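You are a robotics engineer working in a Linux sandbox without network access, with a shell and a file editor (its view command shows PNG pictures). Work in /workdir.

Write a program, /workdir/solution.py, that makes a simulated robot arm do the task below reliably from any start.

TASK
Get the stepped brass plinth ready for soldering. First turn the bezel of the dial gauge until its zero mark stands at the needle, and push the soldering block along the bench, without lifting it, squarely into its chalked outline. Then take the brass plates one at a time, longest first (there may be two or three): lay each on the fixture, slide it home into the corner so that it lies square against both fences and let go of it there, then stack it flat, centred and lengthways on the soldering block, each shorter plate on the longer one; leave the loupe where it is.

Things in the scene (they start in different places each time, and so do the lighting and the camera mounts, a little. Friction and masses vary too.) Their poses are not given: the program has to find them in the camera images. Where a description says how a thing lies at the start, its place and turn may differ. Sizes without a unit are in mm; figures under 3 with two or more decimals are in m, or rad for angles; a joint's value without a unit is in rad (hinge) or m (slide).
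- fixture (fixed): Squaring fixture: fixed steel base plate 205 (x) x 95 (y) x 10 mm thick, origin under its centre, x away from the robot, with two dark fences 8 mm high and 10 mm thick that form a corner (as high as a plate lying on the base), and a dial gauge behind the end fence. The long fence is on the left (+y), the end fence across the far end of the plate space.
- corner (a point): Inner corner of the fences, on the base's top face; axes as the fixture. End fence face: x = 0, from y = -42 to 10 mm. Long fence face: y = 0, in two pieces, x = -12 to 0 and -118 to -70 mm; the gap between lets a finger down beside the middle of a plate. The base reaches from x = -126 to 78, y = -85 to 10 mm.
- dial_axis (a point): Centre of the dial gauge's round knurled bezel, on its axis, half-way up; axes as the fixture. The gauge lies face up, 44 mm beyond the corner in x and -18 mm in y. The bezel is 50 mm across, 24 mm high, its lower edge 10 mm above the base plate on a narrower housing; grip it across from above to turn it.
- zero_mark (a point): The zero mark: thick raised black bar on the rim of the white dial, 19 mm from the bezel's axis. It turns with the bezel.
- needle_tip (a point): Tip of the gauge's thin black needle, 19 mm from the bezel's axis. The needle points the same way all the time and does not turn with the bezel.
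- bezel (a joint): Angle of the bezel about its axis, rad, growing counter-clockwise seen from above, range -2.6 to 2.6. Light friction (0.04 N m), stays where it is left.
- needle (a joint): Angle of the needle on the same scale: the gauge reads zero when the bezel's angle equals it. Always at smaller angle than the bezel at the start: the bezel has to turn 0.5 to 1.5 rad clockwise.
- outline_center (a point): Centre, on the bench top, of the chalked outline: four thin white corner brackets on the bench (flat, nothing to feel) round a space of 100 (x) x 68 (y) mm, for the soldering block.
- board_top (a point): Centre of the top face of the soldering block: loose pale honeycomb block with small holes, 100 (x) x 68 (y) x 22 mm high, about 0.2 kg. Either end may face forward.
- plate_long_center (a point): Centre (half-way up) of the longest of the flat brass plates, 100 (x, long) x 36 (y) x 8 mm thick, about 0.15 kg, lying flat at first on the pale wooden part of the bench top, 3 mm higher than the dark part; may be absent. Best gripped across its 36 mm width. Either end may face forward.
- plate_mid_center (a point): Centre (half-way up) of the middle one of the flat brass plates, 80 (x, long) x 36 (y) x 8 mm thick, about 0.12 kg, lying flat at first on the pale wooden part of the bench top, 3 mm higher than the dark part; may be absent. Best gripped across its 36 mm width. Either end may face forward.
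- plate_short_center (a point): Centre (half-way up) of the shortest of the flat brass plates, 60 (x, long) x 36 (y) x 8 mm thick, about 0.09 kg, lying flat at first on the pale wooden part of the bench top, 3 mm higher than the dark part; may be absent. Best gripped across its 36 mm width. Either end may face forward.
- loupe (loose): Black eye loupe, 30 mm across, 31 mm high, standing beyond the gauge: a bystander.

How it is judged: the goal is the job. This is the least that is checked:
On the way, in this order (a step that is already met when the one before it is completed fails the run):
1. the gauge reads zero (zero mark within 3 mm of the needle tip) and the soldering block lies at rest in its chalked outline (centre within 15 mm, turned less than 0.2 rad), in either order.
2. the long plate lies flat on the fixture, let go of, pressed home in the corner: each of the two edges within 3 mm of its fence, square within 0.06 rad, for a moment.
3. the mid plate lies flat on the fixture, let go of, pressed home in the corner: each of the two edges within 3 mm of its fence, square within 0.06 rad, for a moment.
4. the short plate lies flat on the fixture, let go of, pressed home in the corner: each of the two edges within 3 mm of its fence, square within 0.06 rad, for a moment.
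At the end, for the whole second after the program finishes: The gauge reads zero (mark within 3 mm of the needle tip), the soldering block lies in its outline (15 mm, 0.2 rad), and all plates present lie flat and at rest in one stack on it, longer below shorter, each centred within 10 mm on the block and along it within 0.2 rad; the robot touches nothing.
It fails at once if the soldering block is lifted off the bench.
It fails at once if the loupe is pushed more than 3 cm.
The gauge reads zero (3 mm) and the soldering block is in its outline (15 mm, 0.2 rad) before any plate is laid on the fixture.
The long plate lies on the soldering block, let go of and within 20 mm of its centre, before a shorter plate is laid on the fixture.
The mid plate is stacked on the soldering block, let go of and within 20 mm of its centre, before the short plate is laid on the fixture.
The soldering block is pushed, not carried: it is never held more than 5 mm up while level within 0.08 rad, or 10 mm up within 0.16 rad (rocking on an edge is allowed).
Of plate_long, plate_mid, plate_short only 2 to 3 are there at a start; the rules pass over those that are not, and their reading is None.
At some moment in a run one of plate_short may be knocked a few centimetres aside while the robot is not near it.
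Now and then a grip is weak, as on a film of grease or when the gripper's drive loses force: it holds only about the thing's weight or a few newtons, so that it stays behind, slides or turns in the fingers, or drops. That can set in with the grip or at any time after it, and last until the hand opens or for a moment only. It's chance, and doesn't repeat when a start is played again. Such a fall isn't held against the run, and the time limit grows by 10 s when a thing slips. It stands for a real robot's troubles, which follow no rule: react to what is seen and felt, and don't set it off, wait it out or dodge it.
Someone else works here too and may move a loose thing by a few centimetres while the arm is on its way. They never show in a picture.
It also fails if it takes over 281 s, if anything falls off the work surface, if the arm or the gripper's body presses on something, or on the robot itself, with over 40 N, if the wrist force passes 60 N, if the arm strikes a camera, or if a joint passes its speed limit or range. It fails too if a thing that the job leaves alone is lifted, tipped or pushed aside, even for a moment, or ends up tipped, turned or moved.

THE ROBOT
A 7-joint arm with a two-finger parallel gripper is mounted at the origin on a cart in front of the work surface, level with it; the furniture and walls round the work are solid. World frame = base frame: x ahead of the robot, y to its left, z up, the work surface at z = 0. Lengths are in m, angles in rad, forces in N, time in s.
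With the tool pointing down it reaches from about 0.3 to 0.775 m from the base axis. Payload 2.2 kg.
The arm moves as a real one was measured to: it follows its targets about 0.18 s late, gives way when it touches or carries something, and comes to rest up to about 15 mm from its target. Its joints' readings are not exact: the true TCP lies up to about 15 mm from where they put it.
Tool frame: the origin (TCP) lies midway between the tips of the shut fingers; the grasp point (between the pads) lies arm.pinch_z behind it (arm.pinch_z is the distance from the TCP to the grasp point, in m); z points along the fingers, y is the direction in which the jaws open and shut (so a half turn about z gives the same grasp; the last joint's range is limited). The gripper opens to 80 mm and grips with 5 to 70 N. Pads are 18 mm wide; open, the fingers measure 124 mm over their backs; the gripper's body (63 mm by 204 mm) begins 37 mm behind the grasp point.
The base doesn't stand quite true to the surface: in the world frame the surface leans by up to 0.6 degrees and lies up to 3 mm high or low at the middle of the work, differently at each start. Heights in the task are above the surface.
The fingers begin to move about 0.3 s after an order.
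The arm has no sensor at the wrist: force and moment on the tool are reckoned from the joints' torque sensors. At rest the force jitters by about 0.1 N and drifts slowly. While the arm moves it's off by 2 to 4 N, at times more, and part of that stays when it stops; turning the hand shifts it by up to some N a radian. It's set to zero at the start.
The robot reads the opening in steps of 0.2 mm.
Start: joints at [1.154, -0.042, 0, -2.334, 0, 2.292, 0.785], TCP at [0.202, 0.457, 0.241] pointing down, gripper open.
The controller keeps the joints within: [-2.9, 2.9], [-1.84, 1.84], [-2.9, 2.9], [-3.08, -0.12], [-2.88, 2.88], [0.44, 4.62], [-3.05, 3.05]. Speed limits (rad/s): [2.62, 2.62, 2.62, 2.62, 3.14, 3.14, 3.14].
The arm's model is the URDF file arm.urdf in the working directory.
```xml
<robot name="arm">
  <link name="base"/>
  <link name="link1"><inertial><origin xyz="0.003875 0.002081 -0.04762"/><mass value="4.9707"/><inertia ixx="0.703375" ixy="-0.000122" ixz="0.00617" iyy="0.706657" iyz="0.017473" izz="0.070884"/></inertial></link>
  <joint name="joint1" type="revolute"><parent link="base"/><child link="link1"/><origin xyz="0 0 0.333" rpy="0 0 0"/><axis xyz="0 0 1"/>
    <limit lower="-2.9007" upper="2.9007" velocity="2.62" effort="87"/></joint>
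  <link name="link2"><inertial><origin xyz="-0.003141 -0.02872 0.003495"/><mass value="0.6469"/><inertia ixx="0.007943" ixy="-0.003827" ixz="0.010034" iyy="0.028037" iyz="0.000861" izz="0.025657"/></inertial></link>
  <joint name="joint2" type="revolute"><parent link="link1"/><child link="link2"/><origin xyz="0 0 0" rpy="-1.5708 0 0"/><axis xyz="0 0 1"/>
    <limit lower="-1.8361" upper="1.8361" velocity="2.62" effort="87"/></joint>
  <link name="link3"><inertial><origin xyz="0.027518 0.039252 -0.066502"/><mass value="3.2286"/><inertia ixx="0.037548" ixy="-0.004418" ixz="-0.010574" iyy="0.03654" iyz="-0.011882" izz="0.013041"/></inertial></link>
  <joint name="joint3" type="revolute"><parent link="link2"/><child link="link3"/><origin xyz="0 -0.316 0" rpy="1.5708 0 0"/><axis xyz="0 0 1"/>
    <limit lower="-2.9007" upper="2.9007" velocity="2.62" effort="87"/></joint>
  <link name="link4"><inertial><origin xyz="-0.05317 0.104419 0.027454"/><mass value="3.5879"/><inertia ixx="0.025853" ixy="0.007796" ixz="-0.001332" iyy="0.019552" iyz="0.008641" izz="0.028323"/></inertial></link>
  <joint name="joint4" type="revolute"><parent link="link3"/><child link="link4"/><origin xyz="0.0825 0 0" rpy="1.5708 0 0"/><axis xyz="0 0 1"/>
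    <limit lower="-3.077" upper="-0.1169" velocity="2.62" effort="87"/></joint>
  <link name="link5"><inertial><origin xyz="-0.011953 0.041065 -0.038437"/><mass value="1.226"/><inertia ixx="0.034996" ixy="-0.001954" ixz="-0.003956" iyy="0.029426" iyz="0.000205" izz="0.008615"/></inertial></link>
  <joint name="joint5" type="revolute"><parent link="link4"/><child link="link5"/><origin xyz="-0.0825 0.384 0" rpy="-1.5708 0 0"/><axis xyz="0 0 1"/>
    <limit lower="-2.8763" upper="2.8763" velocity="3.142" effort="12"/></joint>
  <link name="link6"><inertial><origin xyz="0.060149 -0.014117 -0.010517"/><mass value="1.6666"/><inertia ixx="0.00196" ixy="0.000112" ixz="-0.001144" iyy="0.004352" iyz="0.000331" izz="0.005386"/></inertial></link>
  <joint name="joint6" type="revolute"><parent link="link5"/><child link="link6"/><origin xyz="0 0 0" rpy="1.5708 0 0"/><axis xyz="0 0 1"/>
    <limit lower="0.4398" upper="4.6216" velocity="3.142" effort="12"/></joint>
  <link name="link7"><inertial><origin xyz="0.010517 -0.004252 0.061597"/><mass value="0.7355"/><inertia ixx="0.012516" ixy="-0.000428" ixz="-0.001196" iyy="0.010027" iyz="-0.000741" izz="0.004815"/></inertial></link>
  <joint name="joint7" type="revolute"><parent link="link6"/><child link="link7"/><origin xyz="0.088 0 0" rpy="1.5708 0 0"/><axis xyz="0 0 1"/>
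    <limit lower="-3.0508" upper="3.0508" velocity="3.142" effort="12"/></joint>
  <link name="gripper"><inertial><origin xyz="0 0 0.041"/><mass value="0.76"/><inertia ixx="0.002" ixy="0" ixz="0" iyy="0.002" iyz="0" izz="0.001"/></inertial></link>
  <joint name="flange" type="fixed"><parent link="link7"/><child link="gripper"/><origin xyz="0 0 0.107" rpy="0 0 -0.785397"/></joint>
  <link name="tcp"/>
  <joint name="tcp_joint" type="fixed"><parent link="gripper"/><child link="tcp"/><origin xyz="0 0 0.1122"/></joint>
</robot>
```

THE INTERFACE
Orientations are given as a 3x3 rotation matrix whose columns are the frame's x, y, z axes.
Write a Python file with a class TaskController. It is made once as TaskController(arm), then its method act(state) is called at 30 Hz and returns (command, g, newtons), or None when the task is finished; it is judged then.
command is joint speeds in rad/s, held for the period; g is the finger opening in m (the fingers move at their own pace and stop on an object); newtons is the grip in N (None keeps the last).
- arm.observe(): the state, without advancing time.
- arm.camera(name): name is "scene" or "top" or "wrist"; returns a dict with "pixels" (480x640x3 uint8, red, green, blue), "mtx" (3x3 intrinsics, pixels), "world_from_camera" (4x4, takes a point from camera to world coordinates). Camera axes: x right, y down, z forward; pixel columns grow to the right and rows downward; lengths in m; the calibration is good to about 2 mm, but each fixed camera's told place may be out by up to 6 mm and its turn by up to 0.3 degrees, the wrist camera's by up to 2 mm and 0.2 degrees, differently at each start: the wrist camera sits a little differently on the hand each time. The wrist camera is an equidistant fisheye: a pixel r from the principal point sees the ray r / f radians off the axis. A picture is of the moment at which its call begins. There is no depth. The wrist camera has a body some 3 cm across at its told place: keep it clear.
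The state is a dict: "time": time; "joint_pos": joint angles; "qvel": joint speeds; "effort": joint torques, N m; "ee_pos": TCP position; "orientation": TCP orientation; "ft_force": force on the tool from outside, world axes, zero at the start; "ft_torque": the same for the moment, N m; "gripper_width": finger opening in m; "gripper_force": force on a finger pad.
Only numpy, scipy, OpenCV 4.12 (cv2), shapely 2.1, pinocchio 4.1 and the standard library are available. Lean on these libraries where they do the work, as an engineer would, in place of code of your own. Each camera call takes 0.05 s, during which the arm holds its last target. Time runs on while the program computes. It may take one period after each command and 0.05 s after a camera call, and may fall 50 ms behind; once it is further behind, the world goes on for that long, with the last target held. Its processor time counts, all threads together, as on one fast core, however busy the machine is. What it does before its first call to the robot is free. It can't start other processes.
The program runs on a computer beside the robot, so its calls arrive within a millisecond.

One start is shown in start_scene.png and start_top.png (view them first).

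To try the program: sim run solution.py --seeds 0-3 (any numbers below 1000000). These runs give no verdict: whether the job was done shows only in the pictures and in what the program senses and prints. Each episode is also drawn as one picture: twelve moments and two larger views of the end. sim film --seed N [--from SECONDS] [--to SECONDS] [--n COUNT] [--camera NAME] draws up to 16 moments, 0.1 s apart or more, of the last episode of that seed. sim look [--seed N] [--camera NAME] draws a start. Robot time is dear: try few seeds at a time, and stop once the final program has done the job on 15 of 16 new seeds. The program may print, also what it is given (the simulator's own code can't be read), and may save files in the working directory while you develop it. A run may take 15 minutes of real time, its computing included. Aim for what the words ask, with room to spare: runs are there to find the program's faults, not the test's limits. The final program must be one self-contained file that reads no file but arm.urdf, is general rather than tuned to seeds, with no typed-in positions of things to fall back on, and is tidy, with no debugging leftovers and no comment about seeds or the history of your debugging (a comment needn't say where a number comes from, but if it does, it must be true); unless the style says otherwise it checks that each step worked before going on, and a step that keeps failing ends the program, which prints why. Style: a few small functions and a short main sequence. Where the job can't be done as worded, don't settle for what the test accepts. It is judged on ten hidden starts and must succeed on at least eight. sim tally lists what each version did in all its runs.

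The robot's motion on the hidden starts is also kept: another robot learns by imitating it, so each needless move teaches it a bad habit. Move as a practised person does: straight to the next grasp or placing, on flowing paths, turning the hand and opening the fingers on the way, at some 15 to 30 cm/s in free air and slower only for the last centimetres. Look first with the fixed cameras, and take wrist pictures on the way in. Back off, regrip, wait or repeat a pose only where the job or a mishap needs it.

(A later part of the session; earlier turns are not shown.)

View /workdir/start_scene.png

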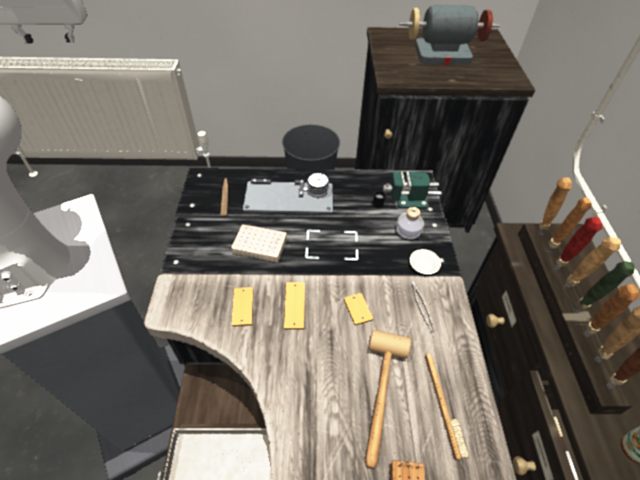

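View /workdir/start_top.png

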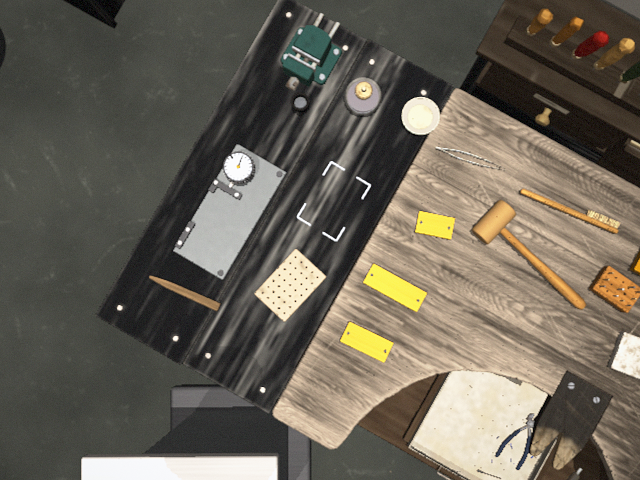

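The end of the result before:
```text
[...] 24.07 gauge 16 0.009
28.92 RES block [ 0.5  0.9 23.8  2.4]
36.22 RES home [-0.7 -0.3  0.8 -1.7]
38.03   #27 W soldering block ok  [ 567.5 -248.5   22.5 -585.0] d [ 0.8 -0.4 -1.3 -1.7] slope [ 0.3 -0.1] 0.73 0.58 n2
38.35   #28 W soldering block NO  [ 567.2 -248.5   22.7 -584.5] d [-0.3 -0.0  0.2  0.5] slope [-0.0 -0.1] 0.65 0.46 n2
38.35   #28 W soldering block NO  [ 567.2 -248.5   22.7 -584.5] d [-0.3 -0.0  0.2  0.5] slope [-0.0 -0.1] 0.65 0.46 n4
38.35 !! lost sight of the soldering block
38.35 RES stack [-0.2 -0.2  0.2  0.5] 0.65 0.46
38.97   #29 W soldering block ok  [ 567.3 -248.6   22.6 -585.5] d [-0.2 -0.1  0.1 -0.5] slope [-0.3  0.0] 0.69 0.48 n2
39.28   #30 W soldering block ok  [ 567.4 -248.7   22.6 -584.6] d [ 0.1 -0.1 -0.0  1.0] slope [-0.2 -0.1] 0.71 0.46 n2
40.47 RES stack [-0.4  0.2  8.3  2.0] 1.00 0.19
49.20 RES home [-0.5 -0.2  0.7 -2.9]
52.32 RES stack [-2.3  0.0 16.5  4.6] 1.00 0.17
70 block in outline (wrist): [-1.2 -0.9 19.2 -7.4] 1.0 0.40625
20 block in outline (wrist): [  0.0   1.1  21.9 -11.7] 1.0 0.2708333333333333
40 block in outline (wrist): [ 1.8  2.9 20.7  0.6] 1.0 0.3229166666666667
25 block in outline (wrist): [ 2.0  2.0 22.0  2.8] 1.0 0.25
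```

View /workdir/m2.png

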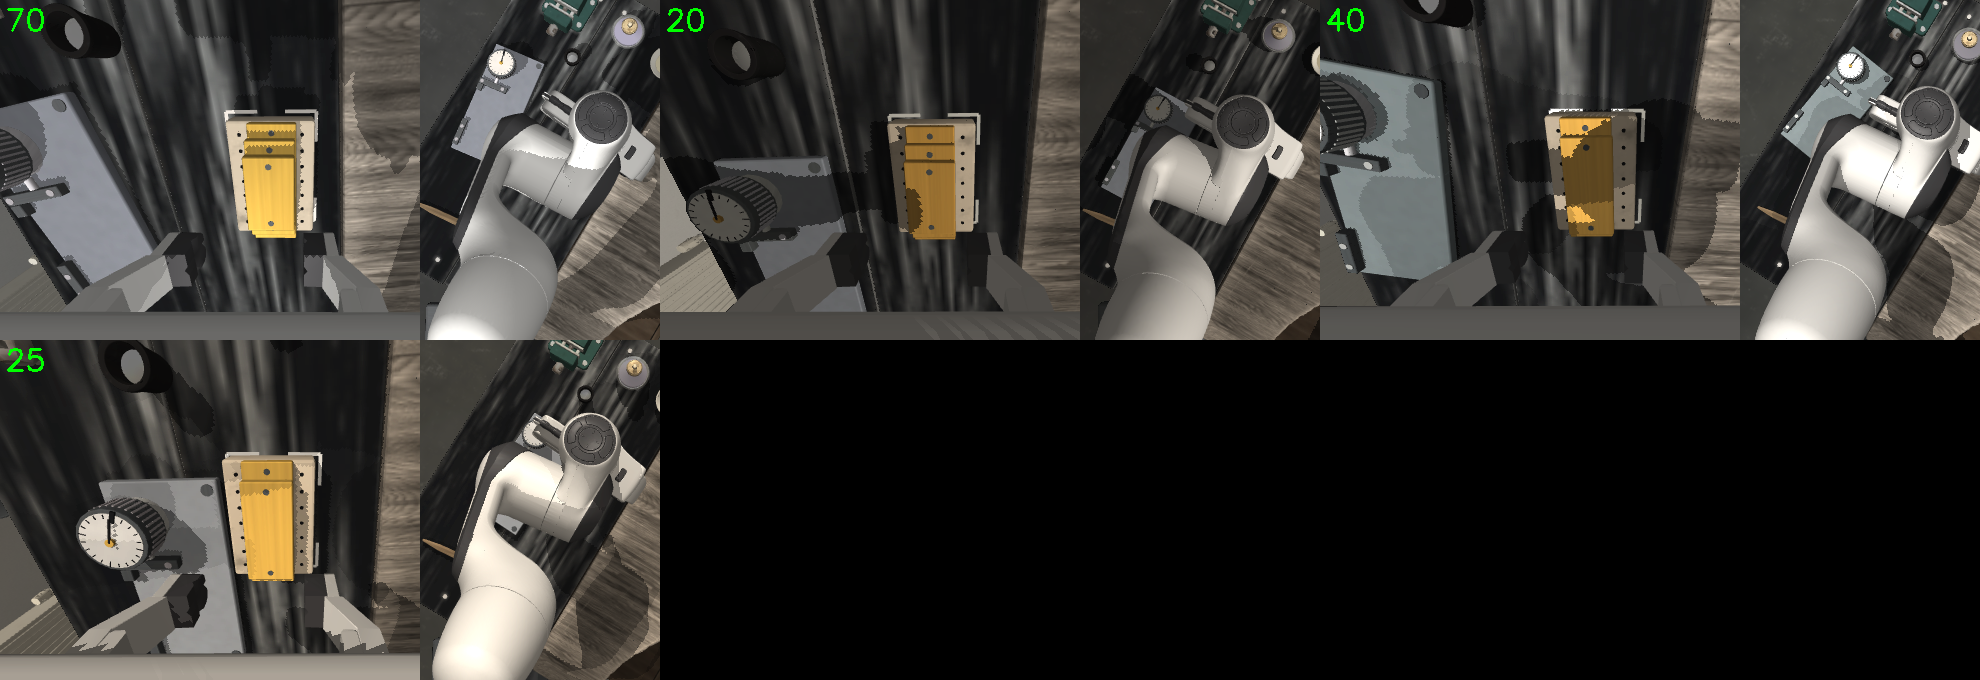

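```bash
cd /workdir; python3 dev/show.py 20 ev 17 25 | cut -c1-160; python3 dev/show.py 20 t 19.0 21 2; python3 dev/show.py 25 p 3 4 6 9 10 28; cp m.png m3.png;  python3 dev/show.py 40 p 22 24 35; cp m.png m2.png; python3 dev/show.py 20 p 14 15 16; python3 -c "
import cv2,numpy as np;cv2.imwrite('m.png',np.vstack([cv2.imread(f) for f in('m3.png','m2.png','m.png')]))"
```

View /workdir/m.png

```text
== seed 20
18.52   #14 W long plate      ok  [ 387.5 -486.3   13.4  306.3] d [-4.5  3.1  2.4 14.7] slope [ 8.7 -1.7] 1.00 0.78 n2
18.90   #15 W long plate      ok  [ 387.2 -486.4   13.2  304.9] d [-0.3 -0.1 -0.2 -1.4] slope [ 9.1 -9.2] 1.00 0.80 n2
20.82 !! the long plate slipped out of the fingers
20.82 RES home [  85.5 -449.0   -7.0  811.9]
21.65 >> square_plate long plate
22.25   #16 W long plate      ok  [ 388.5 -487.3   14.1  310.6] d [0.6 0.1 3.1 4.3] slope [20.3 -7.7] 1.00 0.80 n2
22.25   #17 T long plate      NO  [ 392.5 -488.7   14.1  272.6] d [  4.0  -1.4   0.0 -38.0] slope [0.0 0.0] 0.00 1.00 n4
22.72   #18 W long plate      ok  [ 388.1 -487.5   13.1  313.4] d [-0.3 -0.2 -1.0  2.8] slope [3.2 4.3] 1.00 0.80 n2
23.10   #19 W long plate      ok  [ 388.0 -487.7   13.1  312.6] d [-0.1 -0.2  0.0 -0.7] slope [ 6.0 -6.3] 1.00 0.80 n2
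19.02 [ 387.0 -486.1   48.3  305.8] err [-0.4  0.3 -0.3 -0.5] F [ 3.2 -0.3 -0.8] w 49.9 f 0.0 o 50
19.08 [ 386.5 -485.6   38.0  306.3] err [-0.7  1.0  0.7  0.1] F [ 2.8 -0.3  1.7] w 49.9 f 0.0 o 50
19.15 [ 387.0 -486.2   28.8  306.3] err [-0.4  0.3  1.8  0.3] F [ 3.3 -0.8  0.4] w 49.9 f 0.0 o 50
19.22 [ 387.4 -486.6   20.5  306.3] err [-0.1 -0.3  1.7  0.6] F [ 3.0 -0.8  0.6] w 49.9 f 0.0 o 50
19.28 [ 387.1 -486.3   13.8  306.3] err [-0.1  0.1  0.4  1.0] F [ 3.2 -0.1  0.3] w 49.9 f 0.0 o 50
19.35 [ 386.7 -485.8    9.8  306.3] err [-0.3  0.7 -0.4  1.4] F [ 3.0 -0.4 -0.3] w 49.9 f 0.0 o 50
19.42 [ 386.7 -485.8    8.5  306.3] err [-0.3  0.6 -1.2  1.4] F [ 2.8 -0.3  0.2] w 49.9 f 0.0 o 50
19.48 [ 386.8 -485.9    8.1  306.3] err [-0.2  0.5 -0.2  1.4] F [ 2.0 -0.3  0.3] w 49.9 f 0.0 o 50
19.55 [ 386.9 -486.0    7.9  306.3] err [-0.2  0.4  0.5  1.4] F [ 2.3 -0.2  0.7] w 49.9 f 0.0 o 50
19.62 [ 387.0 -486.2    7.5  306.3] err [-0.1  0.3  1.0  1.4] F [2.4 0.1 0.9] w 49.9 f 0.0 o 50
19.68 [ 387.0 -486.2    6.5  306.3] err [-0.1  0.2  0.5  1.4] F [ 2.8 -1.2  0.8] w 49.9 f 0.0 o 50
19.75 [ 387.1 -486.3    5.7  306.3] err [-0.1  0.1  1.1  1.4] F [2.3 1.6 2.9] w 49.9 f 1.1 o 50
19.82 [ 387.2 -486.5    5.7  306.3] err [ 0.0 -0.1  2.1  1.4] F [2.5 0.9 2.0] w 49.9 f 0.9 o 50
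19.88 [ 387.2 -486.4    5.6  306.3] err [-0.0 -0.0  2.4  1.4] F [2.1 1.7 4.6] w 49.9 f 2.1 o 0
19.95 [ 387.2 -486.4    5.6  306.3] err [-0.0 -0.1  3.4  1.4] F [2.0 2.3 5.4] w 49.9 f 2.6 o 0
20.02 [ 387.3 -486.5    5.7  306.3] err [ 0.0 -0.1  3.1  1.4] F [2.2 1.6 2.3] w 49.9 f 1.1 o 0
20.08 [ 387.3 -486.5    5.8  306.3] err [ 0.0 -0.2  1.4  1.4] F [2.9 0.2 0.6] w 49.9 f 0.2 o 0
20.15 [ 387.3 -486.5    5.8  306.3] err [ 0.0 -0.2 -0.7  1.4] F [2.8 0.1 0.6] w 49.9 f 0.2 o 0
20.22 [ 387.3 -486.5    5.8  306.3] err [ 0.0 -0.2 -1.9  1.4] F [ 2.7 -0.1  0.4] w 46.6 f 0.1 o 0
20.28 [ 387.3 -486.6    5.9  306.3] err [ 0.1 -0.2 -1.8  1.4] F [2.8 0.1 0.3] w 40.8 f 0.0 o 0
20.35 [ 387.4 -486.7    6.2  306.3] err [ 0.1 -0.4 -1.4  1.4] F [ 2.6  0.1 -0.5] w 35.6 f 40.0 o 0
20.42 [ 387.4 -486.6    6.2  306.3] err [ 0.1 -0.3 -1.5  1.4] F [ 2.9  0.1 -0.6] w 35.5 f 40.0 o 0
20.48 [ 387.4 -486.7    6.3  306.3] err [ 0.1 -0.4 -1.4  1.4] F [ 2.7  0.2 -1.3] w 35.5 f 40.0 o 0
20.55 [ 387.7 -487.1    7.7  306.3] err [ 0.3 -0.9 -1.1  1.4] F [ 2.6 -0.3 -1.7] w 35.5 f 40.0 o 0
20.62 [ 388.0 -487.5   11.5  306.3] err [ 0.5 -1.3 -0.8  1.4] F [ 2.5 -0.9 -1.9] w 35.5 f 40.0 o 0
20.68 [ 388.0 -487.5   17.9  306.3] err [ 0.5 -1.3 -0.8  1.4] F [ 1.6 -1.6 -3.0] w 35.8 f 16.3 o 0
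20.75 [ 388.0 -487.4   26.9  306.3] err [ 0.5 -1.2 -0.7  1.4] F [ 2.5 -1.3 -3.0] w 35.6 f 14.5 o 0
20.82 [ 388.1 -487.6   38.2  306.3] err [ 1.2 -0.5 -2.4 -0.6] F [ 2.7 -1.1 -0.9] w 26.1 f 0.0 o 50
20.88 [ 388.2 -487.6   50.8  305.2] err [ 0.5 -1.6  0.2  0.6] F [ 2.4 -0.7 -0.2] w 12.7 f 0.0 o 50
20.95 [ 387.7 -486.9   62.7  302.3] err [-0.5 -1.9  1.2  0.1] F [ 2.9 -1.1  1.1] w 3.3 f 0.0 o 50
```

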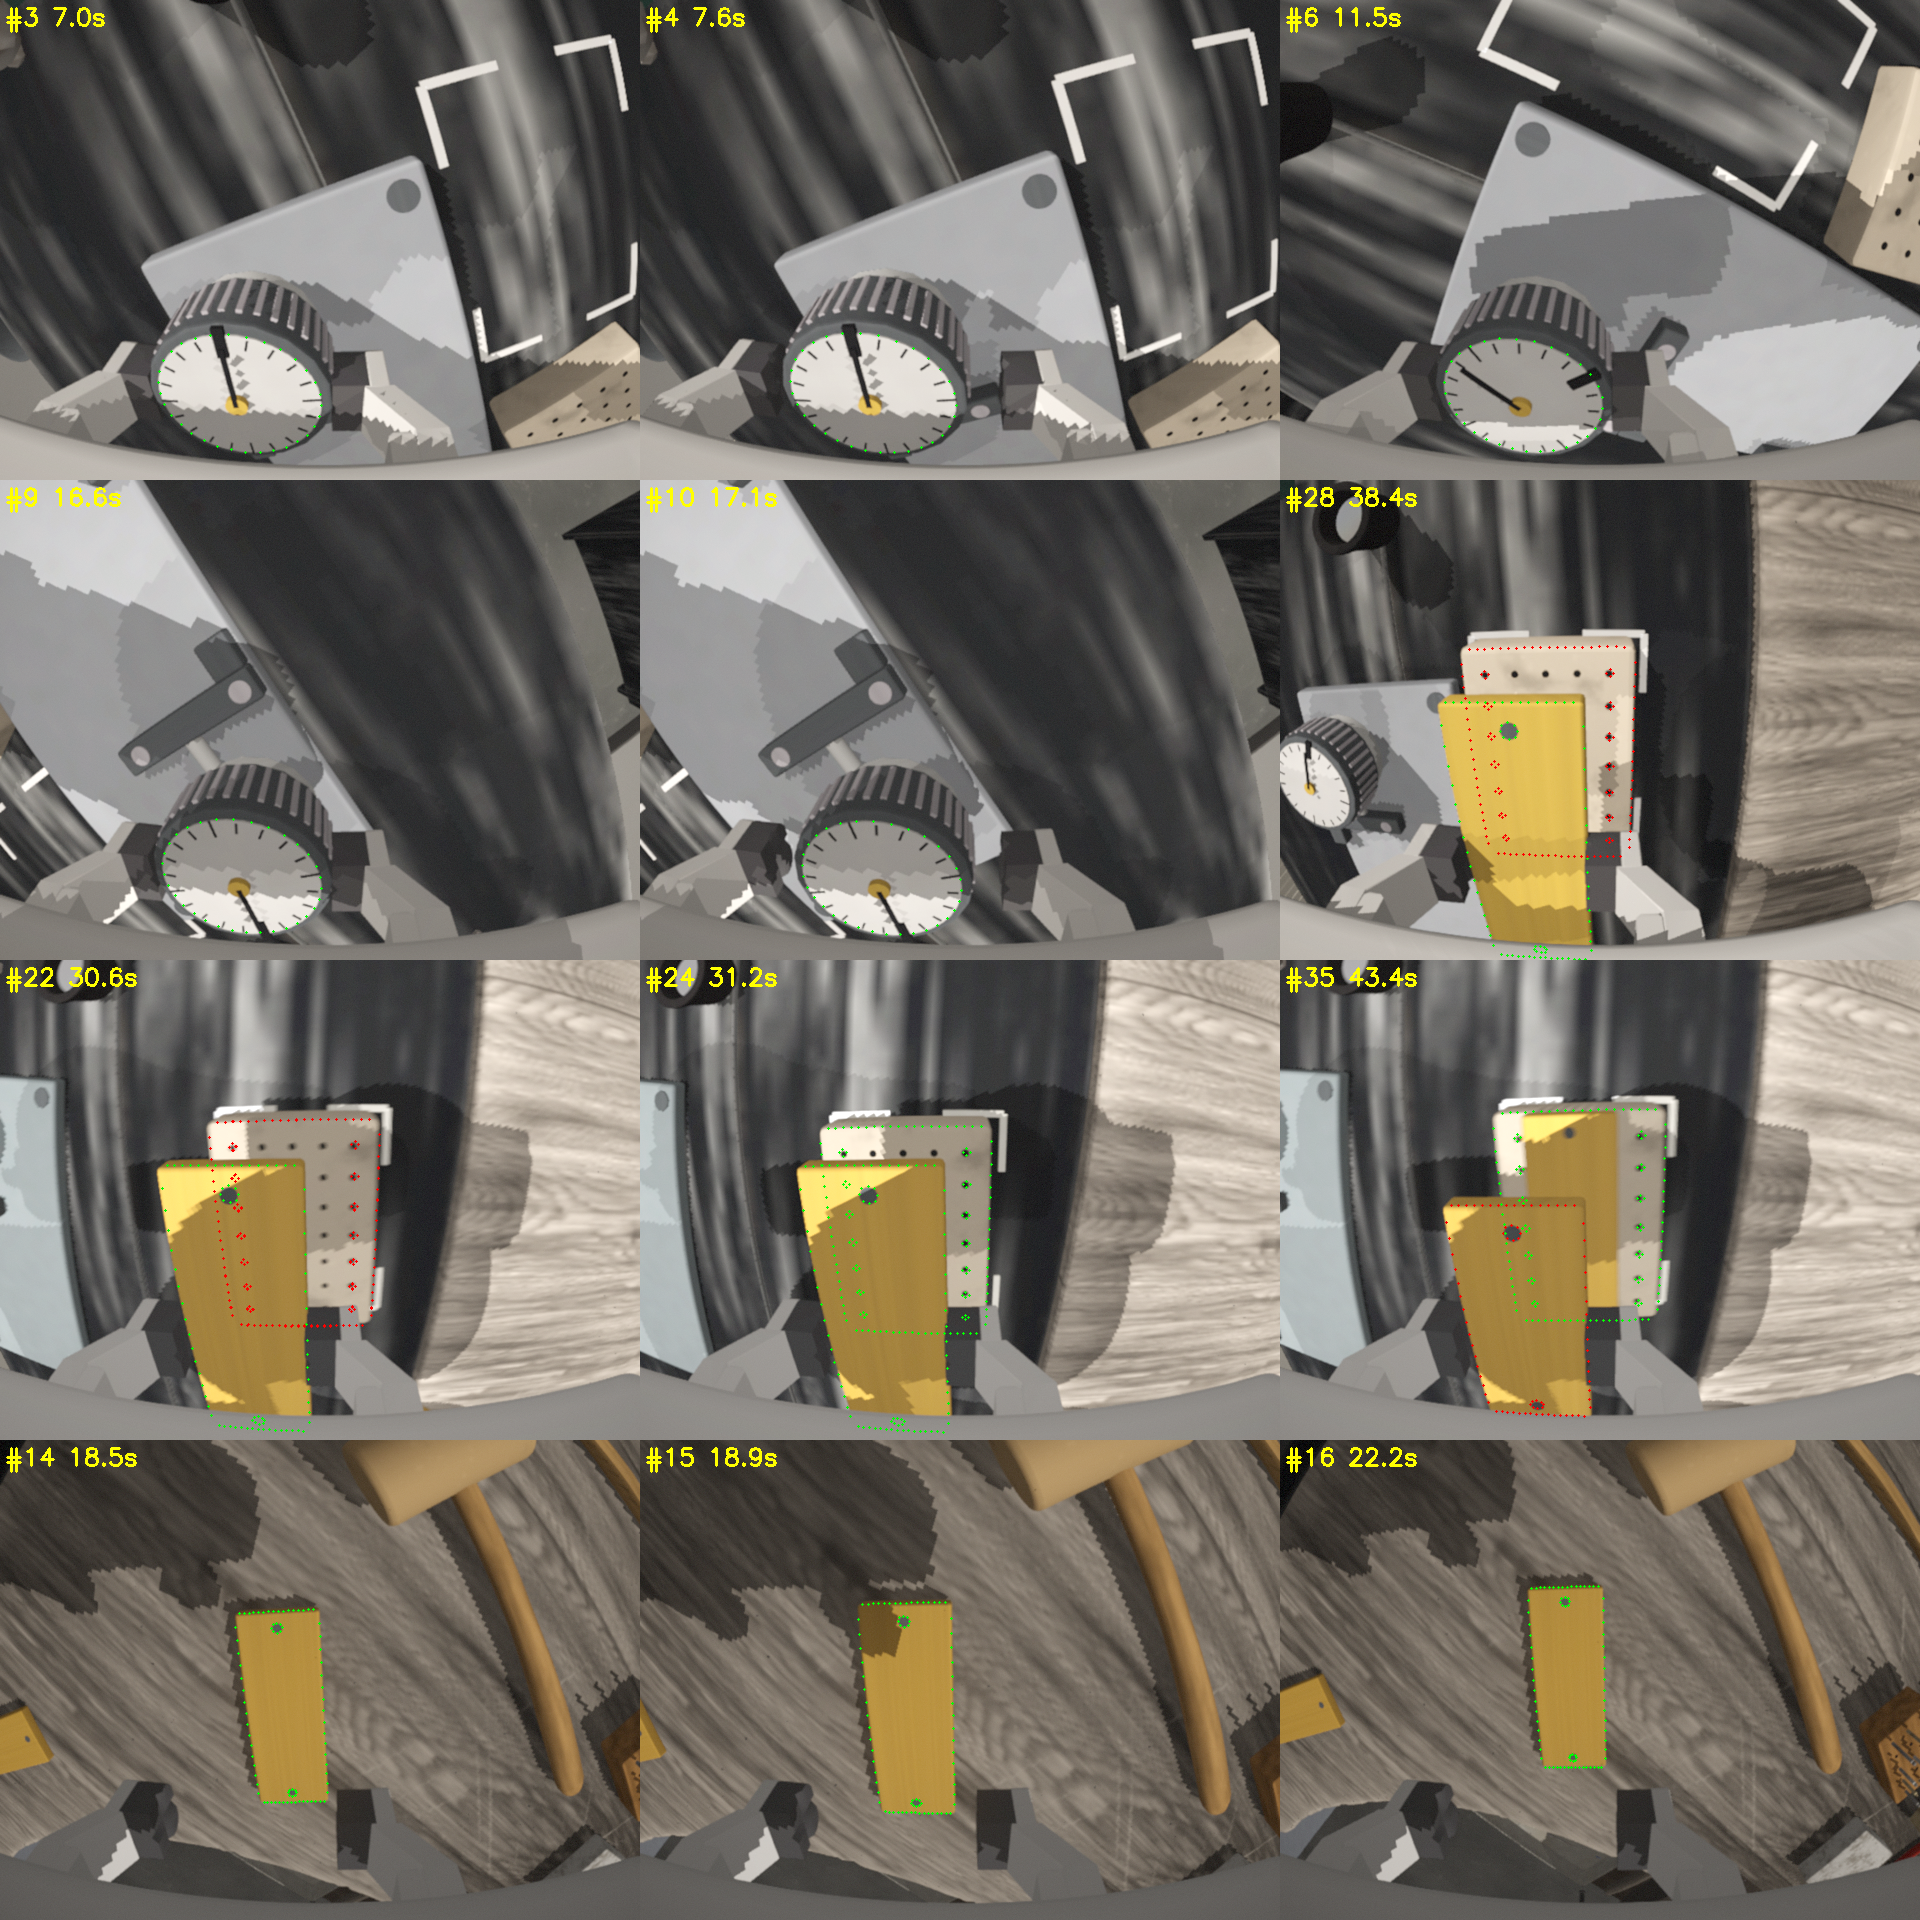

